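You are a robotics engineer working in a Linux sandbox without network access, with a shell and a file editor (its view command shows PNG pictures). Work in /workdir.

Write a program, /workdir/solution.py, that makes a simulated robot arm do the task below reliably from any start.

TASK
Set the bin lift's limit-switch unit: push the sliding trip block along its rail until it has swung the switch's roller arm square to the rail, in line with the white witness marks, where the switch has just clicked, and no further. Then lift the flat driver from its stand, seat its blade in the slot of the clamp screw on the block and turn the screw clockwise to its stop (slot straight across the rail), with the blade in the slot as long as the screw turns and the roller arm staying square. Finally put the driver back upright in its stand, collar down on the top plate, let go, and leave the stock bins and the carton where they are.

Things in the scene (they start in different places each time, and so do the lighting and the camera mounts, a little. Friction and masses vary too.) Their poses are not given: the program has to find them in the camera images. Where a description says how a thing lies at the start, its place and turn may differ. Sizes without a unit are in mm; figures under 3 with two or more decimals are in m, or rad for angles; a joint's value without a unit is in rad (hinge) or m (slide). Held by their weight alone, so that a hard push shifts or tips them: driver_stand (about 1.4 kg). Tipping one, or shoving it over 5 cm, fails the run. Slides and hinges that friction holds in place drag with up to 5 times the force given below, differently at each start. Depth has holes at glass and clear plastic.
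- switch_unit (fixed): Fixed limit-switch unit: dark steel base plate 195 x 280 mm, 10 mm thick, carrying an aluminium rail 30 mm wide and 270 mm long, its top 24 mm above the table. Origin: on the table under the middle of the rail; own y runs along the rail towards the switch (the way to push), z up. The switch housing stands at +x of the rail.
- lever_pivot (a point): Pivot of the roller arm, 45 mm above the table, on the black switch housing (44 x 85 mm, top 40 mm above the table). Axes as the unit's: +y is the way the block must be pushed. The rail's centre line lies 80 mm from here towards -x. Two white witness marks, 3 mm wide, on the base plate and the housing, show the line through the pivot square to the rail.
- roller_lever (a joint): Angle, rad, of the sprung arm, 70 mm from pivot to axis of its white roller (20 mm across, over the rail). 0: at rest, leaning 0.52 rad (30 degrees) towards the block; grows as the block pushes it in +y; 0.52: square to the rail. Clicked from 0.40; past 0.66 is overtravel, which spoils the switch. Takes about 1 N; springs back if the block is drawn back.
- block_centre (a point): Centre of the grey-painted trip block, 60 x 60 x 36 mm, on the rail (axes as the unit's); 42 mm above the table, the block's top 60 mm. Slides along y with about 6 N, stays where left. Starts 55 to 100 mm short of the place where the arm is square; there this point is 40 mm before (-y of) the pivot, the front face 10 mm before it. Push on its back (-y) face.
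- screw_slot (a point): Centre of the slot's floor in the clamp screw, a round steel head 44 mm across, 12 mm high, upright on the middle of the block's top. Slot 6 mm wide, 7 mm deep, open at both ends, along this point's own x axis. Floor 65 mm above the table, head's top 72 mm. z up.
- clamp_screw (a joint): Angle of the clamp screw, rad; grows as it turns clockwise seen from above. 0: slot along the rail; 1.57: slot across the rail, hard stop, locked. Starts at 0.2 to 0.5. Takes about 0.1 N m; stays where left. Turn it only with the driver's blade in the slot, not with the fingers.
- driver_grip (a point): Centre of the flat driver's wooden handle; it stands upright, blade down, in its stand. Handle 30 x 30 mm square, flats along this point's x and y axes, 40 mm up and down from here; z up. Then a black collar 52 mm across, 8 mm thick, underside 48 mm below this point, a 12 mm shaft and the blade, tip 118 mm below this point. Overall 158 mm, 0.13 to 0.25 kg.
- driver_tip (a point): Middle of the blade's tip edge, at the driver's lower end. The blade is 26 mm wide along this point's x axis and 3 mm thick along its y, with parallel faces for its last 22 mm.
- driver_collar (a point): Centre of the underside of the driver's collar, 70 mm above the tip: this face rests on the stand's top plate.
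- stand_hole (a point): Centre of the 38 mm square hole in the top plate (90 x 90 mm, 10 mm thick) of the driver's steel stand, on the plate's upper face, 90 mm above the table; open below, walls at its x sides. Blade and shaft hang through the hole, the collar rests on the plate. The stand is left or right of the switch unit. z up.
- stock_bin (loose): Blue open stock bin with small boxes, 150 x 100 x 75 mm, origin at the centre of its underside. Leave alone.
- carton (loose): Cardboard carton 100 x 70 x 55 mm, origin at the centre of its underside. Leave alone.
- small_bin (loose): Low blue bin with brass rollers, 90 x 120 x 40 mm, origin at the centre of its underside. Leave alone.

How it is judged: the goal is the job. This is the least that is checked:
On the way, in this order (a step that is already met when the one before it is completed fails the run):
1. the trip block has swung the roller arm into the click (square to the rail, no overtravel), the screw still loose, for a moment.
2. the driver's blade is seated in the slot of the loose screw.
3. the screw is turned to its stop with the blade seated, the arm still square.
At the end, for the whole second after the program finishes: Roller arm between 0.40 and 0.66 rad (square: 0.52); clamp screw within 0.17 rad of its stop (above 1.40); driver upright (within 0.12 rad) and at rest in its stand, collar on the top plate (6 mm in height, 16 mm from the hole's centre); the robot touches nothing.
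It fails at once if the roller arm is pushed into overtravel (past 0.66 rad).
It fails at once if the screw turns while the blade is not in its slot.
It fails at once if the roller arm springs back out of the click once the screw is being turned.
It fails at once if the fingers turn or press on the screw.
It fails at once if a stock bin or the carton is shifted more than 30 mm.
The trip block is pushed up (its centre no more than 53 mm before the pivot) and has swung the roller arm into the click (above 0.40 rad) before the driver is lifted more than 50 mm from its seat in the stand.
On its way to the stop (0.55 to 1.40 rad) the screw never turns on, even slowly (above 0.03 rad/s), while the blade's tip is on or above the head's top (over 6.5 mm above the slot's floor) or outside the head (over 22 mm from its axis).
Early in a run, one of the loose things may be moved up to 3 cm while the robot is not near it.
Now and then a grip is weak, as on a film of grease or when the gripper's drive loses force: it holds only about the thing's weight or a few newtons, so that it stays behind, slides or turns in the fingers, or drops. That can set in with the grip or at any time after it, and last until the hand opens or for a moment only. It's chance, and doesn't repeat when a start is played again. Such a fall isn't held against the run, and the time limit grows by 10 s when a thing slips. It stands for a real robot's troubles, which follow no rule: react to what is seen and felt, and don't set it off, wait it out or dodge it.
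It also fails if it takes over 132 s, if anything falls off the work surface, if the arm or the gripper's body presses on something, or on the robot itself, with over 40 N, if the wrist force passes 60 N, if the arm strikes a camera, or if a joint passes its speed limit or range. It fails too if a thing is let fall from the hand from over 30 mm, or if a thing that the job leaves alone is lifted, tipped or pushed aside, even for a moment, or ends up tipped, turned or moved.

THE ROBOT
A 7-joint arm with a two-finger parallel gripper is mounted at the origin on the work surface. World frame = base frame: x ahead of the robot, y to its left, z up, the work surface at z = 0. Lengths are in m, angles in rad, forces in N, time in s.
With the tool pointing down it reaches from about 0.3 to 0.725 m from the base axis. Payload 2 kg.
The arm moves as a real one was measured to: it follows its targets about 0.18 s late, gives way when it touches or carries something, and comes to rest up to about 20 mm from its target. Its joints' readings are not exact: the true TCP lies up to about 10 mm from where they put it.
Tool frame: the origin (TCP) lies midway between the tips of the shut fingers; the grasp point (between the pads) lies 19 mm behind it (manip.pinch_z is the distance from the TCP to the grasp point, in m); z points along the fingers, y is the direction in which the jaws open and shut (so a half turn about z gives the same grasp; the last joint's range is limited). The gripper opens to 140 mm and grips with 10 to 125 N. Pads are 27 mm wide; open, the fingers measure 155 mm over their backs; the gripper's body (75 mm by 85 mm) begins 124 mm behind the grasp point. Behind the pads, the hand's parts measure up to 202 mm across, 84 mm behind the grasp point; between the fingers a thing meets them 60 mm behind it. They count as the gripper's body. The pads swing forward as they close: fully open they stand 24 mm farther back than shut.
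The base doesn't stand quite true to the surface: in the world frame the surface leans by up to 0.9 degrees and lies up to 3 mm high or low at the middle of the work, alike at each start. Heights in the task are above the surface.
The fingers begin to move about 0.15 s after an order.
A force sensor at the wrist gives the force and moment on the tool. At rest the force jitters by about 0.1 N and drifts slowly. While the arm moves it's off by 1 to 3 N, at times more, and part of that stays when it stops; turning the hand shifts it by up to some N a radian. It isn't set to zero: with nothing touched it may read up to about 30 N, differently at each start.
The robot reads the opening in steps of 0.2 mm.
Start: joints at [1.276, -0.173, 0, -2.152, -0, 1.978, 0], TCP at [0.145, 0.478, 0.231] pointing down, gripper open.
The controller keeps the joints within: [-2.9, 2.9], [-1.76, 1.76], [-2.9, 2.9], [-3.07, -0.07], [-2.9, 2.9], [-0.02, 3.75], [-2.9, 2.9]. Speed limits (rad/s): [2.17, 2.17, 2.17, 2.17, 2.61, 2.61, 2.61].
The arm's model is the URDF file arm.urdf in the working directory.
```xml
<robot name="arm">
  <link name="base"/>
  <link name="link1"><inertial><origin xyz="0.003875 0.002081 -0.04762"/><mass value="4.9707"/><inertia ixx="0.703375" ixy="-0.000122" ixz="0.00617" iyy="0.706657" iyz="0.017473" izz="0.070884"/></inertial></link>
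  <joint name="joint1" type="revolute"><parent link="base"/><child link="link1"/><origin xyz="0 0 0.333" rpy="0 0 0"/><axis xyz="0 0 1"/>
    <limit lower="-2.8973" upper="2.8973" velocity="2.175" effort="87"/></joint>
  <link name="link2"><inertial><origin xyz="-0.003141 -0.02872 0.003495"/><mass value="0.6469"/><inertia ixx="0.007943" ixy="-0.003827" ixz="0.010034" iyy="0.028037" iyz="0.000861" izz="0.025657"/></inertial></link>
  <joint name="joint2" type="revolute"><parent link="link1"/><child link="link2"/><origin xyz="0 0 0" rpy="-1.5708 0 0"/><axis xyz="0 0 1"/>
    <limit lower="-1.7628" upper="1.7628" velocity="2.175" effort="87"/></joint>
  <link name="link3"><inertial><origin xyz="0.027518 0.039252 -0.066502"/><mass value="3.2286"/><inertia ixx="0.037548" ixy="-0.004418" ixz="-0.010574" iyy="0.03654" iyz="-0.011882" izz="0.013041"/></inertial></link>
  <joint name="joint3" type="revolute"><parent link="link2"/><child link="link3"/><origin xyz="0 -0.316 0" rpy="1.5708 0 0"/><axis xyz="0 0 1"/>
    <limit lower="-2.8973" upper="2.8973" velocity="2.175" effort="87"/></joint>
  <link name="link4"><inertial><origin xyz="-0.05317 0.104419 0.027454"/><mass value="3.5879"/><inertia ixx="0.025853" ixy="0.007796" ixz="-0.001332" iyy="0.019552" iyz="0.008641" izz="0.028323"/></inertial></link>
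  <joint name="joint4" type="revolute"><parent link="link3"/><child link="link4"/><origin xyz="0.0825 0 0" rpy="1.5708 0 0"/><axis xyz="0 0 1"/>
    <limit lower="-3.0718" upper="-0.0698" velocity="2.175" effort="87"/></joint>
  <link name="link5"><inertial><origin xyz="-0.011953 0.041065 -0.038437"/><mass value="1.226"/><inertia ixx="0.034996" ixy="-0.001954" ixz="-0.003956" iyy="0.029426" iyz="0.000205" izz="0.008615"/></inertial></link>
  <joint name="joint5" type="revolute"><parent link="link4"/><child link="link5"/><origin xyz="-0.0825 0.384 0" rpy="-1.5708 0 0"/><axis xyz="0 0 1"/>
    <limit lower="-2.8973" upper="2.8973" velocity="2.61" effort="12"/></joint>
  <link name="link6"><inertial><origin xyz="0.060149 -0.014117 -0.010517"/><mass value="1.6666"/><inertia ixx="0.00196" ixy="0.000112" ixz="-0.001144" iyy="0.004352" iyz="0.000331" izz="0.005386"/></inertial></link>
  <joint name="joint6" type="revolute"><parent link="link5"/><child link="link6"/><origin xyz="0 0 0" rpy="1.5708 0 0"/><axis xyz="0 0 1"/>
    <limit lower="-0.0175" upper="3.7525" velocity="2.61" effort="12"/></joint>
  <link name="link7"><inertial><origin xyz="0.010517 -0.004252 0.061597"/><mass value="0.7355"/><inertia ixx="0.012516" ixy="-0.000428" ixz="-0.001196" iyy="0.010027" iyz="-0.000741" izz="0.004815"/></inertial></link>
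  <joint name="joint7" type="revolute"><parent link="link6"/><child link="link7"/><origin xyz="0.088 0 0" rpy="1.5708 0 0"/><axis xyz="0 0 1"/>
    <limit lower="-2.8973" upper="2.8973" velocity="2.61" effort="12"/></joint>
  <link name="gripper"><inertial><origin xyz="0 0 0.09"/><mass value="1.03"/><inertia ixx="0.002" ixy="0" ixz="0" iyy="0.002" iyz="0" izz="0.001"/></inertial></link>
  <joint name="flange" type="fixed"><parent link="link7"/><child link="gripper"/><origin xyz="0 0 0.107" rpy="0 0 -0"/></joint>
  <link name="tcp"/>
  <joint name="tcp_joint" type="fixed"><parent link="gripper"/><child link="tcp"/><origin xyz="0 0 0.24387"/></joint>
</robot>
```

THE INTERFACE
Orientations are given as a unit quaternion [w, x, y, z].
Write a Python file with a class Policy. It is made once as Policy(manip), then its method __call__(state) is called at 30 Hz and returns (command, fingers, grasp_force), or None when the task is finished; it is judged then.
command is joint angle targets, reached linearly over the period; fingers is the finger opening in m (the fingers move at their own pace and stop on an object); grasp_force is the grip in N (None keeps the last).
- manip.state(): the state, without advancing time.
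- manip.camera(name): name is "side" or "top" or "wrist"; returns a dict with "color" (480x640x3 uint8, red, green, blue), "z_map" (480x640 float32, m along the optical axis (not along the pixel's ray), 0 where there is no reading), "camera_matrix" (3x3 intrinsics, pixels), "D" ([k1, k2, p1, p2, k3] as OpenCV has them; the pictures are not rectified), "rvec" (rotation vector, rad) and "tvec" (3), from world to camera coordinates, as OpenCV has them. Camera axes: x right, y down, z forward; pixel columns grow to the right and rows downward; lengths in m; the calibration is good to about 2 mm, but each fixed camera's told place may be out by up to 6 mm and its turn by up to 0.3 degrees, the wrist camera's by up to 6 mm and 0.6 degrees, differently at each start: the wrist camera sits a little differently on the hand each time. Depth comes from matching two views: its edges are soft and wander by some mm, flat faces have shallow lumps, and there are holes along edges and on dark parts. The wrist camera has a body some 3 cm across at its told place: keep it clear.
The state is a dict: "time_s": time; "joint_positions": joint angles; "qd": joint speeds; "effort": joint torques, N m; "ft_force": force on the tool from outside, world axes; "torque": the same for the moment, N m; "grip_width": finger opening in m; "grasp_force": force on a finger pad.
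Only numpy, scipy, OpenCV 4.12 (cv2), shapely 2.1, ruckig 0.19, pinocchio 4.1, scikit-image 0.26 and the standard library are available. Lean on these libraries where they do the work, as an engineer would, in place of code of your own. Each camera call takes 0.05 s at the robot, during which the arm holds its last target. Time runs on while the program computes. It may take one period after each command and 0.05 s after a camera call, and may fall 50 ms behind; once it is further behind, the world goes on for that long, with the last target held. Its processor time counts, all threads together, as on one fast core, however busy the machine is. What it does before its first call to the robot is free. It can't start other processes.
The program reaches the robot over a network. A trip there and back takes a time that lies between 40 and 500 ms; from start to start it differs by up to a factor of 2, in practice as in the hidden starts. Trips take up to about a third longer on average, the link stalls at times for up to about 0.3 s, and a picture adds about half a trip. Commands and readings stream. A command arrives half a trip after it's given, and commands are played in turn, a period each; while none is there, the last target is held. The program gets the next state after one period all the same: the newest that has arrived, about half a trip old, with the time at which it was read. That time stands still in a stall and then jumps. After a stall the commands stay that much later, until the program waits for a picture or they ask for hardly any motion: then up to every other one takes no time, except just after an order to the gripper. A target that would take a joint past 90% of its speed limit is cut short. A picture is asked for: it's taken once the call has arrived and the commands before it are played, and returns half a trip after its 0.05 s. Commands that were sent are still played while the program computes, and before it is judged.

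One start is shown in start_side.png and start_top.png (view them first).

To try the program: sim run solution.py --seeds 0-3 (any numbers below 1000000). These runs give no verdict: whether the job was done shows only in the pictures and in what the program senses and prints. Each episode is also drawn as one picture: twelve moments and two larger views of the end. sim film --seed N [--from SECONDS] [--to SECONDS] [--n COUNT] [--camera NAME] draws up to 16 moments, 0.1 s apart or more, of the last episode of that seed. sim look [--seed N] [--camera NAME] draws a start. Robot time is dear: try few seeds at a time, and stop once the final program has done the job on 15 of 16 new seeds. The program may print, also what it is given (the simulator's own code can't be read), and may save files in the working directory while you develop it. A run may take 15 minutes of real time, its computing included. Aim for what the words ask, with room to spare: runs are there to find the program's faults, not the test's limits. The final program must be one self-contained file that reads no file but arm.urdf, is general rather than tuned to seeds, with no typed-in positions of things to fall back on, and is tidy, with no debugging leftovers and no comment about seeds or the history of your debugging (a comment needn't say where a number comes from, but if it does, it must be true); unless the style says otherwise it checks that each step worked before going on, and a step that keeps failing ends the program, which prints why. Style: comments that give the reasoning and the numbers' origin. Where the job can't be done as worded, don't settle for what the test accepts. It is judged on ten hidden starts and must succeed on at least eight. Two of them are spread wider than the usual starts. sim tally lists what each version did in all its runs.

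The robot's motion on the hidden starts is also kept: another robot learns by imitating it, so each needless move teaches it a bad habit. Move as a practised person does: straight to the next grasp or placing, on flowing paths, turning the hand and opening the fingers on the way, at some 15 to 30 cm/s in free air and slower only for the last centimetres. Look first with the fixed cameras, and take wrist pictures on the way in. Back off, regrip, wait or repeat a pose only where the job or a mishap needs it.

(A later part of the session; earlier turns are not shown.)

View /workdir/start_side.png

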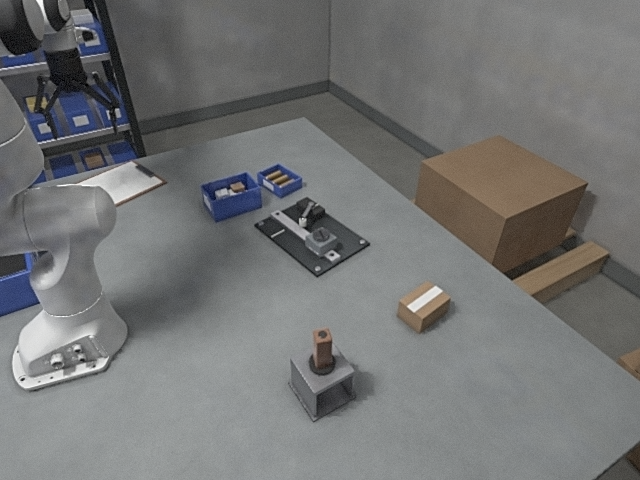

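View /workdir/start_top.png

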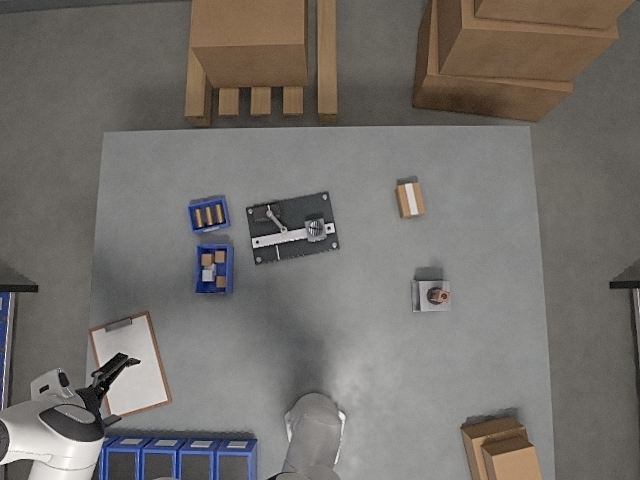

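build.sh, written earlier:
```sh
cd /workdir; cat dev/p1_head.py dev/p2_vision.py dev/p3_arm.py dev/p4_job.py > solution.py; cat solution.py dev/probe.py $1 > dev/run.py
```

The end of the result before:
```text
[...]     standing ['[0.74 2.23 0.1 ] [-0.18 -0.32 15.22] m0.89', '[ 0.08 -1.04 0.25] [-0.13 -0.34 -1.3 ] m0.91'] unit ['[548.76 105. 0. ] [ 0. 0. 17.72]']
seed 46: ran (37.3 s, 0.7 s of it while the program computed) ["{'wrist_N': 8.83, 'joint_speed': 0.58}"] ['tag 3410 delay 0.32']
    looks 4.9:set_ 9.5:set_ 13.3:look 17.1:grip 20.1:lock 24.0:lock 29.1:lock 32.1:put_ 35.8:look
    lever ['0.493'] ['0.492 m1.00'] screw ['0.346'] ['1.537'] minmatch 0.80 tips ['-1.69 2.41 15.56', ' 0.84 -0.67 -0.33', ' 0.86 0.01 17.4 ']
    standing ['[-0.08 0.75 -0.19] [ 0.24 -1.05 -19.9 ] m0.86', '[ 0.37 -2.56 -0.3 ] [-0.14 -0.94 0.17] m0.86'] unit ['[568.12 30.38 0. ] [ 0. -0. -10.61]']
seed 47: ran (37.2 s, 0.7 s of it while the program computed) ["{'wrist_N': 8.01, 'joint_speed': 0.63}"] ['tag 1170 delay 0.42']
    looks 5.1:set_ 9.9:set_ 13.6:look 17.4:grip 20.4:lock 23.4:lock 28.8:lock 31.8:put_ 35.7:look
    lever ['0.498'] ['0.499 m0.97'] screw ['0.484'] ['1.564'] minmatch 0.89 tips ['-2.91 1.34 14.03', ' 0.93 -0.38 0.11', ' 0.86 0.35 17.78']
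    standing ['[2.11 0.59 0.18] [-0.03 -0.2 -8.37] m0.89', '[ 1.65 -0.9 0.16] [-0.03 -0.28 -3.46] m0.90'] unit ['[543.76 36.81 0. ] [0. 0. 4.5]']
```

```bash
cd /workdir; grep -A1 "17.8 grip_and" dev/last.txt | head -2 | cut -c1-200; python3 - <<'E'
import sys; sys.path.insert(0,'/workdir/dev'); from ed import edit
edit('p2_vision.py',
'''def measure_unit(view, guess):
    """Unit, block and screw from a wrist picture; the guess may be 25 mm out."""
''','''def measure_unit(view, guess, screw_range=(-0.1, 1.75)):
    """Unit, block and screw from a wrist picture; the guess of the unit's pose may be 25 mm out."""
''','angles = np.arange(-0.1, 1.75, 0.03)','angles = np.arange(*screw_range, 0.03)')
edit('p4_job.py',
'the 1.1 N m put on the screw\'s stop prises 27 mm pads apart with 41 N','twice the force with which 1 N m at the screw\'s stop prises the 27 mm pads apart',
'''            in_stand = length((self.aim - self.stand)[:2, 3]) < 0.1 and''','''            # Dropped near its stand, it may have fallen back in.
            in_stand = length((self.aim - self.stand)[:2, 3]) < 0.2 and''',
'''            if not touching and (unloaded - self.state["ft_force"]) @ along > 4:  # over the sensor's error, under the least drag
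                touching, face = True, np.clip(front, face - 4 * MM, face + 4 * MM)
''','''            # 4 N is over the sensor's error and under the least drag. In recorded pushes the arm
            # flexed by another 0.6 mm from there until the block moved.
            if not touching and (unloaded - self.state["ft_force"]) @ along > 4:
                touching, face = True, np.clip(front + 0.6 * MM, face - 4.5 * MM, face + 4.5 * MM)
''',
'''            view = self.look_at_driver(free=not pressing, calibrate=not pressing)
            self.unit = measure_unit(view, self.unit.pose)
            self.check_lever(view)
''','''            self.look_at_screw(free=not pressing)
''',
'''            seated = (abs(tip) < (9 * MM, 4.5 * MM, 2.5 * MM)).all()
''','''            # The whole blade is within the head, and well below the 7 mm at which it would rest on top.
            seated = (abs(tip) < (9 * MM, 4.5 * MM, 3 * MM)).all()
''',
'''    def lock_screw(self):''','''    def look_at_screw(self, free):
        """Measure the unit past the held driver, which leaves only the slot's end in line with the blade in view."""
        view = self.look_at_driver(free, calibrate=free)
        blade = nearest(heading(self.unit.pose) + np.pi / 2 - heading(self.tip), SCREW_STOP / 2, np.pi)
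        unit = measure_unit(view, self.unit.pose, (blade - 0.35, blade + 0.35))
        # So short a piece gives the angle only to about 0.04 rad: until the screw turns, the earlier view is better.
        self.unit = unit._replace(screw=self.unit.screw) if abs(unit.screw - self.unit.screw) < 0.04 else unit
        self.check_lever(view)

    def lock_screw(self):''',
'''        yield from self.bear_down()

    def bear_down(self):
        """Keep the blade on the slot's floor with 3 N. Aiming lower instead would also push it sideways."""
        self.arm.load = -3 * Z
        yield from self.hold(3 * PERIOD)
''','',
'''        yield from self.bear_down()
''','',
'''        to_stop = SCREW_STOP''','''        self.arm.load = -3 * Z  # keeps the blade on the slot's floor; aiming lower would also push it sideways
        to_stop = SCREW_STOP''',
'''    def seat_blade(self, across):
''','''    def seat_blade(self, across):
        """Line the blade up 5 mm above the head and lower it, the given distance off the slot's middle."""
''',
'''    def take_fallen_driver(self):
''','''    def take_fallen_driver(self):
        """Find the driver after a drop, from high enough to see some 0.5 m of table, and pick it up."""
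''',
'''            # The text's drag is at most 0.5 N m. At the stop the torque climbs well above the drag felt so far.
''','''            # At the stop the torque climbs above the drag last felt; 1.5 N m, thrice the text's most, is a jam.
''')
E
cat > dev/cross.py <<'E'
    def survey(s):
        super().survey(); s.seat=s.seat@frame(turn=np.pi/2*Z); print('INJECT crosswise')
E
cat > dev/miss.py <<'E'
    def seat_blade(s,a):
        print('INJECT bias',a); return super().seat_blade(a+2.8*MM)
E
sh dev/build.sh dev/cross.py; sim run dev/run.py --seeds 4 | python3 dev/sum.py;  sh dev/build.sh dev/miss.py; sim run dev/run.py --seeds 6 | python3 dev/sum.py; awk 'length>124{print FILENAME": "FNR": "$0}' dev/p?_*.py
```

```text
    17.8 grip_and_lift err [ 0.07 -0.67  1.98] dq [ 1.2 -2.7 -0.4  1.2 -3.1 -2.4 10.6] qd 0.014 dtw [-0.04 -0.  ] rise 1.8 w 29.8 f 9
          held tip [  -0.21   -1.52 -104.16] [-0.    0.31  0.  ] m0.82
seed 4: ran (23.37 s, 0.47 s of it while the program computed) ["{'wrist_N': 8.57, 'joint_speed': 0.36}"] ['tag 4513 delay 0.36']
    looks 5.1:set_ 9.9:set_ 14.8:look 18.8:grip 21.9:look
    lever ['0.509'] ['0.509 m0.97'] screw ['0.351'] ['0.350'] minmatch 0.89 tips []
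    standing ['[ 2.79 -1.25 0.69] [-0.46 -0.56 19.28] m0.86'] unit ['[513.69 95.23 0. ] [ 0. -0. -5.92]']
  !!     INJECT crosswise
  !!       File "/workdir/dev/run.py", line 1347, in __call__
  !!       File "/workdir/dev/run.py", line 739, in __call__
  !!       File "/workdir/dev/run.py", line 756, in run
  !!       File "/workdir/dev/run.py", line 1130, in lock_screw
  !!       File "/workdir/dev/run.py", line 1118, in look_at_screw
  !!     TypeError: measure_unit() takes 2 positional arguments but 3 were given
seed 6: ran (22.19 s, 0.42 s of it while the program computed) ["{'wrist_N': 8.83, 'joint_speed': 0.6}"] ['tag 7596 delay 0.33']
    looks 5.0:set_ 9.7:set_ 13.1:look 16.9:grip 20.7:look
    lever ['0.514'] ['0.514 m1.00'] screw ['0.231'] ['0.232'] minmatch 0.88 tips []
    standing ['[2.38 1.3 0.05] [ -0.02 -0.3 -19.82] m0.94'] unit ['[529.07 -17.27 0. ] [ 0. 0. 17.73]']
  !!       File "/workdir/dev/run.py", line 1347, in __call__
  !!       File "/workdir/dev/run.py", line 739, in __call__
  !!       File "/workdir/dev/run.py", line 756, in run
  !!       File "/workdir/dev/run.py", line 1130, in lock_screw
  !!       File "/workdir/dev/run.py", line 1118, in look_at_screw
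  !!     TypeError: measure_unit() takes 2 positional arguments but 3 were given
dev/p2_vision.py: 338:                               cylinder(COLLAR_RADIUS, COLLAR_TOP, COLLAR_UNDER), cylinder(6 * MM, COLLAR_UNDER, TIP + 22 * MM)])
dev/p2_vision.py: 390:     top = largest_patch(points[(abs(points[:, 2] - HANDLE_TOP) < 5 * MM) & (length(points[:, :2], axis=1) < 55 * MM)], 3 * MM)
dev/p3_arm.py: 134:         torque += friction * self.sliding + damping @ rate + pin.crba(self.model, self.data, joints) @ (rate - self.rate) / PERIOD
dev/p4_job.py: 272:         yield from self.hold(1.0, until=lambda: self.recent[0]["grip_width"] > 38 * MM)  # they may only just have been opened
dev/p4_job.py: 274:         yield from self.hold(2.0, until=lambda: self.recent[0]["grip_width"] < 33 * MM or self.state["grasp_force"] > 0.9 * GRIP)
dev/p4_job.py: 560:         others = points[~handle & (points[:, 2] > 4 * MM) & (points[:, 2] < 0.2) & (length(points - driver[:3, 3], axis=1) < 0.3)][::3]
dev/p4_job.py: 570:                 options.append((cost, self.grasp_for(rolled @ frame(along * MM * Z), pitch) @ frame(-back * MM * Z), opening))
dev/p4_job.py: 584:             legs = [Leg(at_height(ready, max(ready[2, 3], 0.25)), blend=20 * MM), Leg(ready, 0.2, blend=10 * MM), Leg(grasp, 0.08)]
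```

```bash
cd /workdir; python3 - <<'E'
import sys; sys.path.insert(0,'/workdir/dev'); from ed import edit
edit('probe.py','def measure_unit(v,g):\n    u=_mu(v,g)','def measure_unit(v,g,*a):\n    u=_mu(v,g,*a)',"f.f_code.co_name=='look_at_driver' else f","f.f_code.co_name=='look_at_driver' else f; f=f.f_back if f.f_code.co_name=='look_at_screw' else f")
edit('p2_vision.py','COLLAR_UNDER), cylinder(6','COLLAR_UNDER),\n                              cylinder(6',
'''    top = largest_patch(points[(abs(points[:, 2] - HANDLE_TOP) < 5 * MM) & (length(points[:, :2], axis=1) < 55 * MM)], 3 * MM)
''','''    near = (abs(points[:, 2] - HANDLE_TOP) < 5 * MM) & (length(points[:, :2], axis=1) < 55 * MM)
    top = largest_patch(points[near], 3 * MM)
''')
edit('p3_arm.py','''        torque += friction * self.sliding + damping @ rate + pin.crba(self.model, self.data, joints) @ (rate''','''        inertia = pin.crba(self.model, self.data, joints)
        torque += friction * self.sliding + damping @ rate + inertia @ (rate''')
edit('p4_job.py','''        yield from self.hold(1.0, until=lambda: self.recent[0]["grip_width"] > 38 * MM)  # they may only just have been opened
''','''        # In a regrip the fingers have only just been opened, and the readings have yet to show it.
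        yield from self.hold(1.0, until=lambda: self.recent[0]["grip_width"] > 38 * MM)
''','''self.recent[0]["grip_width"] < 33 * MM or self.state["grasp_force"] > 0.9 * GRIP)''','''self.state["grasp_force"] > 0.9 * GRIP
                             or self.recent[0]["grip_width"] < 33 * MM)''',
'''        others = points[~handle & (points[:, 2] > 4 * MM) & (points[:, 2] < 0.2) & (length(points - driver[:3, 3], axis=1) < 0.3)][::3]
''','''        near = (points[:, 2] > 4 * MM) & (points[:, 2] < 0.2) & (length(points - driver[:3, 3], axis=1) < 0.3)
        others = points[near & ~handle][::3]
''',
'''                options.append((cost, self.grasp_for(rolled @ frame(along * MM * Z), pitch) @ frame(-back * MM * Z), opening))
''','''                grasp = self.grasp_for(rolled @ frame(along * MM * Z), pitch) @ frame(-back * MM * Z)
                options.append((cost, grasp, opening))
''','blend=20 * MM), Leg(ready, 0.2','blend=20 * MM),\n                    Leg(ready, 0.2')
E
sh dev/build.sh dev/cross.py; sim run dev/run.py --seeds 4 | python3 dev/sum.py;  sh dev/build.sh dev/miss.py; sim run dev/run.py --seeds 6 | python3 dev/sum.py
```

```text
seed 4: ran (77.43 s, 1.5 s of it while the program computed) ["{'wrist_N': 10.44, 'joint_speed': 0.61}"] ['tag 4513 delay 0.36']
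    looks 5.1:set_ 9.9:set_ 14.8:look 18.9:grip 22.0:lock 24.9:lock 28.2:lock 31.6:lock 35.1:lock 38.7:lock 42.2:lock 45.4:put_ 51.1:look 54.6:grip 57.7:lock 60.8:lock 63.1:regr 63.6:lock 68.5:lock 71.7:put_ 75.8:look
    lever ['0.509'] ['0.502 m0.90'] screw ['0.352'] ['1.564'] minmatch 0.88 tips ['-3.31 2.25 14.39', ' 3. -2.23 8.52', ' 2.4 -2.54 8.51', ' 2.75 -1.16 8.5 ', ' 2.28 -3.92 8.38', '2.48 0.2 8.37', ' 2.6 -5.19 8.39', '-1.37 -0.5 11.04', ' 1.51 -1.15 1.62', ' 0.96 -2.13 1.48', ' 1.27 -0.46 18.98']
    standing ['[ 2.55 -1.03 0.69] [-0.5 -0.51 22.71] m0.91', '[-0.68 -0. 0.57] [-0.28 -0.58 0.07] m0.92', '[ 1.74 -2.08 0.67] [ 0.18 -0.38 -1.49] m0.96'] unit ['[513.74 95.21 0. ] [ 0. -0. -5.93]']
  !!     INJECT crosswise
seed 6: ran (37.27 s, 0.71 s of it while the program computed) ["{'wrist_N': 10.15, 'joint_speed': 0.6}"] ['tag 7596 delay 0.33']
    looks 5.0:set_ 9.7:set_ 13.1:look 17.0:grip 20.7:lock 23.5:lock 28.8:lock 32.0:put_ 35.8:look
    lever ['0.516'] ['0.515 m1.00'] screw ['0.231'] ['1.552'] minmatch 0.88 tips ['-2.4 2.83 14.09', '-0.53 0.51 0.34', '-1.11 -0.42 17.55']
    standing ['[2.49 1.37 0.15] [ -0.04 -0.34 -20.44] m0.93', '[-0.75 -1.71 0.3 ] [-0.09 -0.35 -0.19] m0.89'] unit ['[529.08 -17.26 0. ] [ 0. 0. 17.73]']
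  !!     INJECT bias 0.0
```

```bash
cd /workdir; tac dev/all.txt | grep -m1 -B16 "54.6 grip_and" | tac | cut -c1-190; python3 - <<'E'
import pickle,numpy as np
log,p=pickle.load(open('/workdir/data/r4513.pkl','rb'))
print([(round(l['time_s'],2),round(l['grasp_force'])) for l in log if 53<l['time_s']<61.5 and l['grasp_force']<72])
E
```

```text
    54.6 grip_and_lift err [-1.14 -0.25  1.08] dq [-0.1 -2.   0.4  0.   0.9 -3.3  1.2] qd 0.002 dtw [0.   0.03] rise 3.1 w 29.0 f 79
          held tip [  2.67  -0.79 -98.08] [-0.   -0.81 -0.  ] m0.85
    57.7 lock_screw err [ 0.37 -0.45 -2.4 ] dq [ 0.4  3.6 -1.6 -2.2  0.1  5.5  0.5] qd 0.001 dtw [-0.13 -0.01] rise 3.2 w 29.0 f 79
          held tip [   1.83   -0.71 -101.68] [-0.   -0.44 -0.  ] m0.85
          unit [517.45  95.61   0.  ] [ 0.   -0.   -5.93] blk 19.35 screw 0.337 m0.97
          TIP-in-slot [-1.37 -0.5  11.04] [-0.06  0.47 -0.85]
          LEVER 0.511 m0.00
    60.8 lock_screw err [1.17 1.1  2.51] dq [ 1.1 -1.7  0.   4.2  0.6 -3.5  1.1] qd 0.001 dtw [-0.01 -0.01] rise 3.1 w 29.0 f 79
          held tip [   1.8    -0.7  -101.55] [-0.   -0.45 -0.  ] m0.81
          unit [517.41  95.69   0.  ] [ 0.   -0.   -5.92] blk 19.23 screw 0.342 m0.96
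          TIP-in-slot [ 1.51 -1.15  1.62] [-0.11 -0.11 -0.48]
          LEVER 0.509 m0.00
    63.1 regrip_in_slot err [1.06 1.46 0.59] dq [ 1.   0.4 -0.   1.5  2.   1.3  0.2] qd 0.001 dtw [ 0. -0.] rise 3.2 w 29.2 f 78
          held tip [  -2.2    -0.59 -100.04] [ 0.   -0.57 -0.  ] m0.84
    63.6 lock_screw err [1.06 1.46 0.59] dq [ 1.   0.4 -0.   1.5  2.1  1.3  0.2] qd 0.001 dtw [ 0. -0.] rise 3.2 w 29.2 f 78
          held tip [  -2.33   -0.6  -100.03] [ 0.   -0.52 -0.  ] m0.77
          unit [517.35  95.73   0.  ] [ 0.   -0.   -5.93] blk 19.21 screw 0.334 m0.95
[]
```

```bash
cd /workdir; python3 - <<'E'
import sys; sys.path.insert(0,'/workdir/dev'); from ed import edit
edit('p4_job.py','HEAD_TOP + 10 * MM\n','HEAD_TOP + 13 * MM\n',
'''            # The whole blade is within the head, and well below the 7 mm at which it would rest on top.
            seated = (abs(tip) < (9 * MM, 4.5 * MM, 3 * MM)).all()''','''            # The whole blade is within the head, and nearer the slot's floor than the head's top.
            seated = (abs(tip) < (9 * MM, 4.5 * MM, 3.5 * MM)).all()''',
'''            if in_stand and self.locked:
''','''            if in_stand and self.locked:
                print(f"Done: roller arm at {self.lever:.2f} rad, screw at {self.unit.screw:.2f} rad, "
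                      f"driver back in its stand after {self.grips} grip(s).")
''',
'''        angle = measure_lever(view, self.unit)
        if not 0.40 < angle < 0.66:
            raise Failure(f"the roller arm stands at {angle:.2f}''','''        self.lever = measure_lever(view, self.unit)
        if not 0.40 < self.lever < 0.66:
            raise Failure(f"the roller arm stands at {self.lever:.2f}''',
'self.unit = self.stand = None','self.unit = self.lever = self.stand = None',
'''        self.job = self.run()''','''        self.grips = 0
        self.job = self.run()''',
'''        self.fingers = 0.0
        yield''','''        self.fingers, self.grips = 0.0, self.grips + 1
        yield''')
E
sh dev/build.sh; sed -n 1,560p solution.py | sed -n '88,330p'; python3 - <<'E'
import ast,re
s=open('/workdir/solution.py').read()
for n in set(re.findall(r'\b[A-Z][A-Z_]{2,}\b',s))|set(re.findall(r'def (\w+)',s)):
    if len(re.findall(r'\b'+n+r'\b',s))<2: print('unused',n)
E
```

```bash
cd /workdir; sim run solution.py --seeds 100-107
```

```text

# ---------------------------------------------------------------- pictures

GREY, WOOD = 0, 1  # picture channels: brightness, and red minus blue, which only wood-like colours have

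# Points on an outline, the outward direction at each, and how the picture changes outwards
# (+1 rises, -1 falls, 0 depends on the light) in the given channel.
Outline = namedtuple("Outline", "points outward change channel")


class View:
    """One picture, with its camera's pose in the frame that the caller works in."""

    ray_cache = {}

    def __init__(self, name, picture):
        self.matrix = np.array(picture["camera_matrix"], float)
        self.distortion = np.array(picture["D"], float)
        self.pose = inverse(frame(np.ravel(picture["tvec"]), np.ravel(picture["rvec"])))
        self.depth = np.asarray(picture["z_map"], np.float32)
        red, green, blue = cv2.split(np.asarray(picture["color"], np.float32))
        self.channels = [cv2.GaussianBlur(c, (0, 0), 0.8) for c in ((red + green + blue) / 3, red - blue)]
        # The wrist camera's pixels are under 1 mm apart on the work: every other one is plenty.
        step = 2 if name == "wrist" else 1
        if name not in self.ray_cache:
            rows, columns = np.indices(self.depth.shape, np.float32)[:, ::step, ::step]
            rays = cv2.undistortPoints(np.dstack([columns, rows]).reshape(-1, 1, 2), self.matrix, self.distortion)
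            self.ray_cache[name] = cv2.convertPointsToHomogeneous(rays)[:, 0]
        depth = self.depth[::step, ::step].ravel()
        self.cloud = (self.ray_cache[name] * depth[:, None])[depth > 0]
        grey, wood = (c[::step, ::step].ravel()[depth > 0] for c in self.channels)
        self.wooden = wood > 0.25 * grey + 4

    def points(self, origin=np.eye(4)):
        """The depth readings as points in the given frame."""
        return transform(inverse(origin) @ self.pose, self.cloud)

    def project(self, points):
        seen = transform(inverse(self.pose), points)
        return cv2.projectPoints(seen, np.zeros(3), np.zeros(3), self.matrix, self.distortion)[0][:, 0]

    def sample(self, channel, pixels):
        return cv2.remap(self.channels[channel], pixels.astype(np.float32), None, cv2.INTER_LINEAR,
                         borderMode=cv2.BORDER_REPLICATE)

    def beyond(self, points):
        """How far behind each point the camera sees a surface: negative if hidden, NaN if unknown."""
        depth = cv2.remap(self.depth, self.project(points)[None].astype(np.float32), None, cv2.INTER_NEAREST)[0]
        return np.where(depth > 0, depth - transform(inverse(self.pose), points)[:, 2], np.nan)

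    def levelling(self, pivot):
        """The turn about the pivot, and the lift, that put the table seen in this picture at z = 0."""
        points = transform(self.pose, self.cloud[::23])
        points = points[(abs(points[:, 2]) < 30 * MM) & (length(points[:, :2] - pivot[:2], axis=1) < 0.45)]
        if len(points) < 100:
            raise Failure("the table is not in the picture")
        terms, heights = np.c_[points[:, :2] - pivot[:2], np.ones(len(points))], points[:, 2]
        # RANSAC. Nothing lies under the table, which tells it from the base plate 10 mm above it.
        picks = np.random.default_rng(0).integers(len(points), size=(200, 3))
        planes = (np.linalg.pinv(terms[picks]) @ heights[picks][..., None])[..., 0]
        above = heights - planes @ terms.T
        plane = planes[np.argmax((abs(above) < 2 * MM).sum(1) - 3 * (above < -5 * MM).sum(1))]
        for _ in range(3):
            on_table = abs(heights - terms @ plane) < 2.5 * MM
            plane = np.linalg.lstsq(terms[on_table], heights[on_table], rcond=None)[0]
        return frame(pivot - plane[2] * Z, (-plane[1], plane[0], 0)) @ frame(-pivot)

    def visible(self, outline, pose):
        """The part of a placed outline that is in the picture with nothing well in front of it."""
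        keep = self.beyond(transform(pose, outline.points)) > -20 * MM
        return outline._replace(points=outline.points[keep], outward=outline.outward[keep])

    def trace(self, outline, pose):
        """Pixels of a placed outline, and the outward unit direction in the picture at each."""
        pixels = self.project(transform(pose, outline.points))
        outward = self.project(transform(pose, outline.points + MM * outline.outward)) - pixels
        return pixels, outward / length(outward, axis=1, keepdims=True)

    def contrast(self, outline, pixels, outward):
        """Change of the picture across the outline at the pixels; positive where it is as expected."""
        step = self.sample(outline.channel, pixels + outward) - self.sample(outline.channel, pixels - outward)
        return step * outline.change if outline.change else abs(step)

    def search(self, outlines, pose, reach):
        """Slide a pose over the table, up to reach pixels, to where most of its outlines lie on edges."""
        steps = np.arange(-reach, reach + 1, 2)
        shifts = np.dstack(np.meshgrid(steps, steps)).reshape(-1, 1, 2)
        score = np.zeros(len(shifts))
        for outline in (self.visible(o, pose) for o in outlines):
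            if len(outline.points):
                pixels, outward = self.trace(outline, pose)
                score += np.clip(self.contrast(outline, pixels + shifts, outward), -20, 20).sum(1)
        distance = transform(inverse(self.pose), pose[:3, 3])[2]
        offset = self.pose[:3, :2] @ shifts[np.argmax(score), 0] * distance / self.matrix[0, 0]
        return shifted(pose, offset * (X + Y))

    def align(self, parts, start, spread, reaches=(4, 2), surface=None):
        """Fit parameters so that outlines lie on the picture's edges.

        parts: (outlines, function from the parameters to their pose) pairs.
        spread: how far each parameter may be expected to lie from its start.
        reaches: how far, in pixels, edges are looked for in each round.
        surface: optional function from the parameters to more residuals, from depth.
        Returns the parameters and the share of the outlines that ended within a pixel of an edge.
        """
        start = values = np.array(start, float)

        def misses(values):
            placed = np.vstack([transform(place(values), own) for (_, place), own in zip(parts, points)])
            return ((self.project(placed) - edges) * normals).sum(1)

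        def residuals(values):
            # A Cauchy loss on the measurements alone: wrong matches give way, the expectation does not.
            errors = np.r_[misses(values), surface(values) if surface else []] / (reach / 3)
            errors = np.sign(errors) * np.sqrt(np.log1p(errors ** 2))
            errors[:len(weights)] *= weights
            return np.r_[errors, (values - start) / spread]

        for reach in reaches:
            steps = np.arange(-reach, reach + 0.1, 0.25)
            points, matches = [], []
            for outlines, place in parts:
                pose = place(values)
                seen = [o for o in (self.visible(o, pose) for o in outlines if len(o.points)) if len(o.points)]
                points.append(np.vstack([np.empty((0, 3))] + [o.points for o in seen]))
                for outline in seen:
                    pixels, outward = self.trace(outline, pose)
                    profile = self.contrast(outline, pixels + steps[:, None, None] * outward, outward)
                    # The centroid of the peak's upper part places an edge to a fraction of a pixel.
                    peak = profile.max(0)
                    crest = np.maximum(profile - 0.7 * peak, 1e-6) * (abs(steps[:, None] - steps[profile.argmax(0)]) < 2)
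                    offset = steps @ crest / crest.sum(0)
                    matches.append((pixels + offset[:, None] * outward, outward, np.clip((peak - 3) / 15, 0, 1)))
            if not matches:
                return values, 0.0
            edges, normals, weights = (np.concatenate(column) for column in zip(*matches))
            values = least_squares(residuals, values, x_scale=spread, method="lm", ftol=1e-3).x
        return values, np.mean((abs(misses(values)) < 1) & (weights > 0.1))


def line(start, end, outward, change, channel=GREY, count=12):
    """A straight outline; its ends are given in mm."""
    return Outline(np.linspace(start, end, count) * MM, np.tile(outward, (count, 1)), change, channel)


def circle(centre, radius, change, channel=GREY, count=24):
    """A level, round outline; its centre and radius are given in mm."""
    angles = np.linspace(0, 2 * np.pi, count, endpoint=False)
    outward = np.c_[np.cos(angles), np.sin(angles), np.zeros(count)]
    return Outline((centre + radius * outward) * MM, outward, change, channel)


def facing(outline, eye, towards):
    """The part of a rim whose side wall faces the eye, or faces away from it.

    A top rim is only a trustworthy edge where its wall is out of sight: elsewhere the light decides
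    whether the wall's top or its foot stands out more.
    """
    keep = (((eye - outline.points) * outline.outward).sum(1) > 0) == towards
    return outline._replace(points=outline.points[keep], outward=outline.outward[keep])


# ---------------------------------------------------------------- finding the switch unit

# Pose of the unit; the block's y on the rail; the screw's angle.
Unit = namedtuple("Unit", "pose block screw")


def find_unit(view):
    """Rough pose of the unit anywhere on the table, from the pattern of its four heights."""
    cell, corner, size = 6 * MM, np.array([0.05, -0.65]), (150, 216)
    points = view.points()
    levels = np.array([-5, 5, 17, 31, 48]) * MM  # bands around table, plate, rail and housing
    counts = np.histogramdd(points, [corner[i] + cell * np.arange(size[i] + 1) for i in (0, 1)] + [levels])[0]
    shares = (counts / np.maximum(counts.sum(2, keepdims=True), 1)).astype(np.float32)
    half = 34
    grid = np.dstack(np.indices((2 * half + 1,) * 2) - half) * cell / MM

    def match(degrees):
        x, y = np.moveaxis(grid @ frame(turn=np.radians(degrees) * Z)[:2, :2], 2, 0)
        # Plate and housing sizes are the text's; where they lie was measured in wrist pictures.
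        level = np.select([(abs(x - 88) < 22) & (abs(y - 72) < 42), (abs(x) < 15) & (abs(y) < 135),
                           (abs(x - 27) < 97) & (abs(y) < 140), (abs(x - 27) < 112) & (abs(y) < 155)], [3, 2, 1, 0], -1)
        pattern = (level[..., None] == np.arange(4)).astype(np.float32)
        _, score, _, (column, row) = cv2.minMaxLoc(cv2.matchTemplate(shares, pattern / pattern.sum(), cv2.TM_CCORR))
        return score, degrees, (row, column)

    _, rough, _ = max(map(match, range(-180, 180, 12)))
    score, degrees, index = max(map(match, range(rough - 8, rough + 9, 2)))
    if score < 0.45:
        raise Failure("the switch unit is not in the top picture")
    return frame([*(corner + cell * (np.array(index) + half + 0.5)), 0], np.radians(degrees) * Z)


def fixed_outlines(eye):
    """Rail, witness mark, rail screws and corner bolts; the last three as measured in wrist pictures."""
    raised = [line((15 * s, -130, 24), (15 * s, 130, 24), s * X, -1, count=40) for s in (-1, 1)]
    raised += [line((-12, 135 * s, 24), (12, 135 * s, 24), s * Y, -1, count=8) for s in (-1, 1)]
    raised += [circle((x, y, 14.5), 8, -1) for x in (-55, 108) for y in (-125, 125)]
    flat = [line((-60, 60 + 1.5 * s, 10.5), (-22, 60 + 1.5 * s, 10.5), s * Y, -1) for s in (-1, 1)]
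    flat += [circle((0, y, 24.5), 6, +1) for y in (-118, 118)]
    return [o for o in (facing(o, eye, False) for o in raised) if len(o.points)] + flat


def block_from_depth(view, pose):
    """The block's place on the rail: the 60 mm stretch with the most high and the fewest low readings."""
    x, y, z = view.points(pose).T
    near = (abs(x) < 12 * MM) & (z > PLATE_TOP) & (z < HEAD_TOP + 8 * MM)
    # The roller, up to 57 mm high, counts neither way.
    votes = (z[near] > BLOCK_TOP - 2.5 * MM) * 1.0 - (z[near] < 35 * MM)
    tally, bins = np.histogram(y[near], np.arange(-160, 120) * MM, weights=votes)
    score = ndimage.uniform_filter1d(tally, 60, mode="constant")
    return bins[:-1][score >= score.max() - 1e-9].mean()


def measure_unit(view, guess, screw_range=(-0.1, 1.75)):
    """Unit, block and screw from a wrist picture; the guess of the unit's pose may be 25 mm out."""
    fixed = fixed_outlines(transform(inverse(guess), view.pose[:3, 3]))
    base = view.search(fixed, guess, 40)

    def unit_at(v):
        return base @ frame((v[0], v[1], 0), v[2] * Z)

    def block_at(v):
        return unit_at(v) @ frame(v[3] * Y)

    def screw_at(v):
        return block_at(v) @ frame(turn=-v[4] * Z)

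    rough, _ = view.align([(fixed, unit_at)], np.zeros(3), np.array([5 * MM, 5 * MM, 0.05]), (8, 4))
    rough = np.r_[rough, block_from_depth(view, unit_at(rough))]
    # The slot is the darkest line through the head's centre.
    angles = np.arange(*screw_range, 0.03)
    along = np.linspace((0, -19 * MM, SLOT_FLOOR), (0, 19 * MM, SLOT_FLOOR), 20)
    probes = np.vstack([transform(screw_at([*rough, a]), along) for a in angles])
    shade = np.ma.array(view.sample(GREY, view.project(probes)[None])[0], mask=~(view.beyond(probes) > -20 * MM))
    shade = ndimage.uniform_filter1d(shade.reshape(len(angles), -1).mean(1).filled(255), 5)
    rough = np.r_[rough, angles[np.argmin(shade)]]

    eye = transform(inverse(block_at(rough)), view.pose[:3, 3])
    block = [line((30 * s, -26, 59), (30 * s, 26, 59), s * X, 0) for s in (-1, 1)]
    block += [line((-26, 30 * s, 59), (26, 30 * s, 59), s * Y, 0) for s in (-1, 1)]
    screw = [line((3 * s, -20, 68.5), (3 * s, 20, 68.5), s * X, +1, count=50) for s in (-1, 1)]
unused INTER_LINEAR
unused BORDER_REPLICATE
unused RANSAC
unused INTER_NEAREST
unused HOUSING_TOP
unused RAIL_TOP
unused TM_CCORR
unused __call__
unused LOCAL_WORLD_ALIGNED
```

```text
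seed 100: ran (38.18 s, 0.64 s of it while the program computed)
  peaks (forces smoothed over 0.04 s; joint_speed as a share of its limit): {'wrist_N': 8.51, 'joint_speed': 0.6}
  printed:
    Done: roller arm at 0.52 rad, screw at 1.56 rad, driver back in its stand after 1 grip(s).
seed 101: ran (36.08 s, 0.64 s of it while the program computed)
  peaks (forces smoothed over 0.04 s; joint_speed as a share of its limit): {'wrist_N': 8.77, 'joint_speed': 0.57}
  printed:
    Done: roller arm at 0.52 rad, screw at 1.55 rad, driver back in its stand after 1 grip(s).
seed 102: ran (38.98 s, 0.67 s of it while the program computed)
  peaks (forces smoothed over 0.04 s; joint_speed as a share of its limit): {'wrist_N': 10.74, 'joint_speed': 0.45}
  printed:
    Done: roller arm at 0.51 rad, screw at 1.56 rad, driver back in its stand after 1 grip(s).
seed 103: ran (37.72 s, 0.63 s of it while the program computed)
  peaks (forces smoothed over 0.04 s; joint_speed as a share of its limit): {'wrist_N': 9.7, 'joint_speed': 0.58}
  printed:
    Done: roller arm at 0.52 rad, screw at 1.55 rad, driver back in its stand after 1 grip(s).
seed 104: ran (40.91 s, 0.56 s of it while the program computed)
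  peaks (forces smoothed over 0.04 s; joint_speed as a share of its limit): {'wrist_N': 10.89, 'joint_speed': 0.59}
  printed:
    Done: roller arm at 0.51 rad, screw at 1.55 rad, driver back in its stand after 2 grip(s).
seed 105: ran (12.45 s, 0.33 s of it while the program computed)
  peaks (forces smoothed over 0.04 s; joint_speed as a share of its limit): {'wrist_N': 8.81, 'joint_speed': 0.32}
  printed:
    Stopped: the roller arm stands at 0.73 rad, not square.
seed 106: ran (43.14 s, 0.49 s of it while the program computed)
  peaks (forces smoothed over 0.04 s; joint_speed as a share of its limit): {'wrist_N': 8.8, 'joint_speed': 0.62}
  printed:
    Done: roller arm at 0.52 rad, screw at 1.56 rad, driver back in its stand after 2 grip(s).
seed 107: ran (34.8 s, 0.62 s of it while the program computed)
  peaks (forces smoothed over 0.04 s; joint_speed as a share of its limit): {'wrist_N': 9.09, 'joint_speed': 0.58}
  printed:
    Done: roller arm at 0.50 rad, screw at 1.56 rad, driver back in its stand after 1 grip(s).
seed 100 drawn, picture: /workdir/pics/film_56_100.png
seed 101 drawn, picture: /workdir/pics/film_56_101.png
seed 102 drawn, picture: /workdir/pics/film_56_102.png
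seed 103 drawn, picture: /workdir/pics/film_56_103.png
seed 104 drawn, picture: /workdir/pics/film_56_104.png
seed 105 drawn, picture: /workdir/pics/film_56_105.png
seed 106 drawn, picture: /workdir/pics/film_56_106.png
seed 107 drawn, picture: /workdir/pics/film_56_107.png
8 run
```

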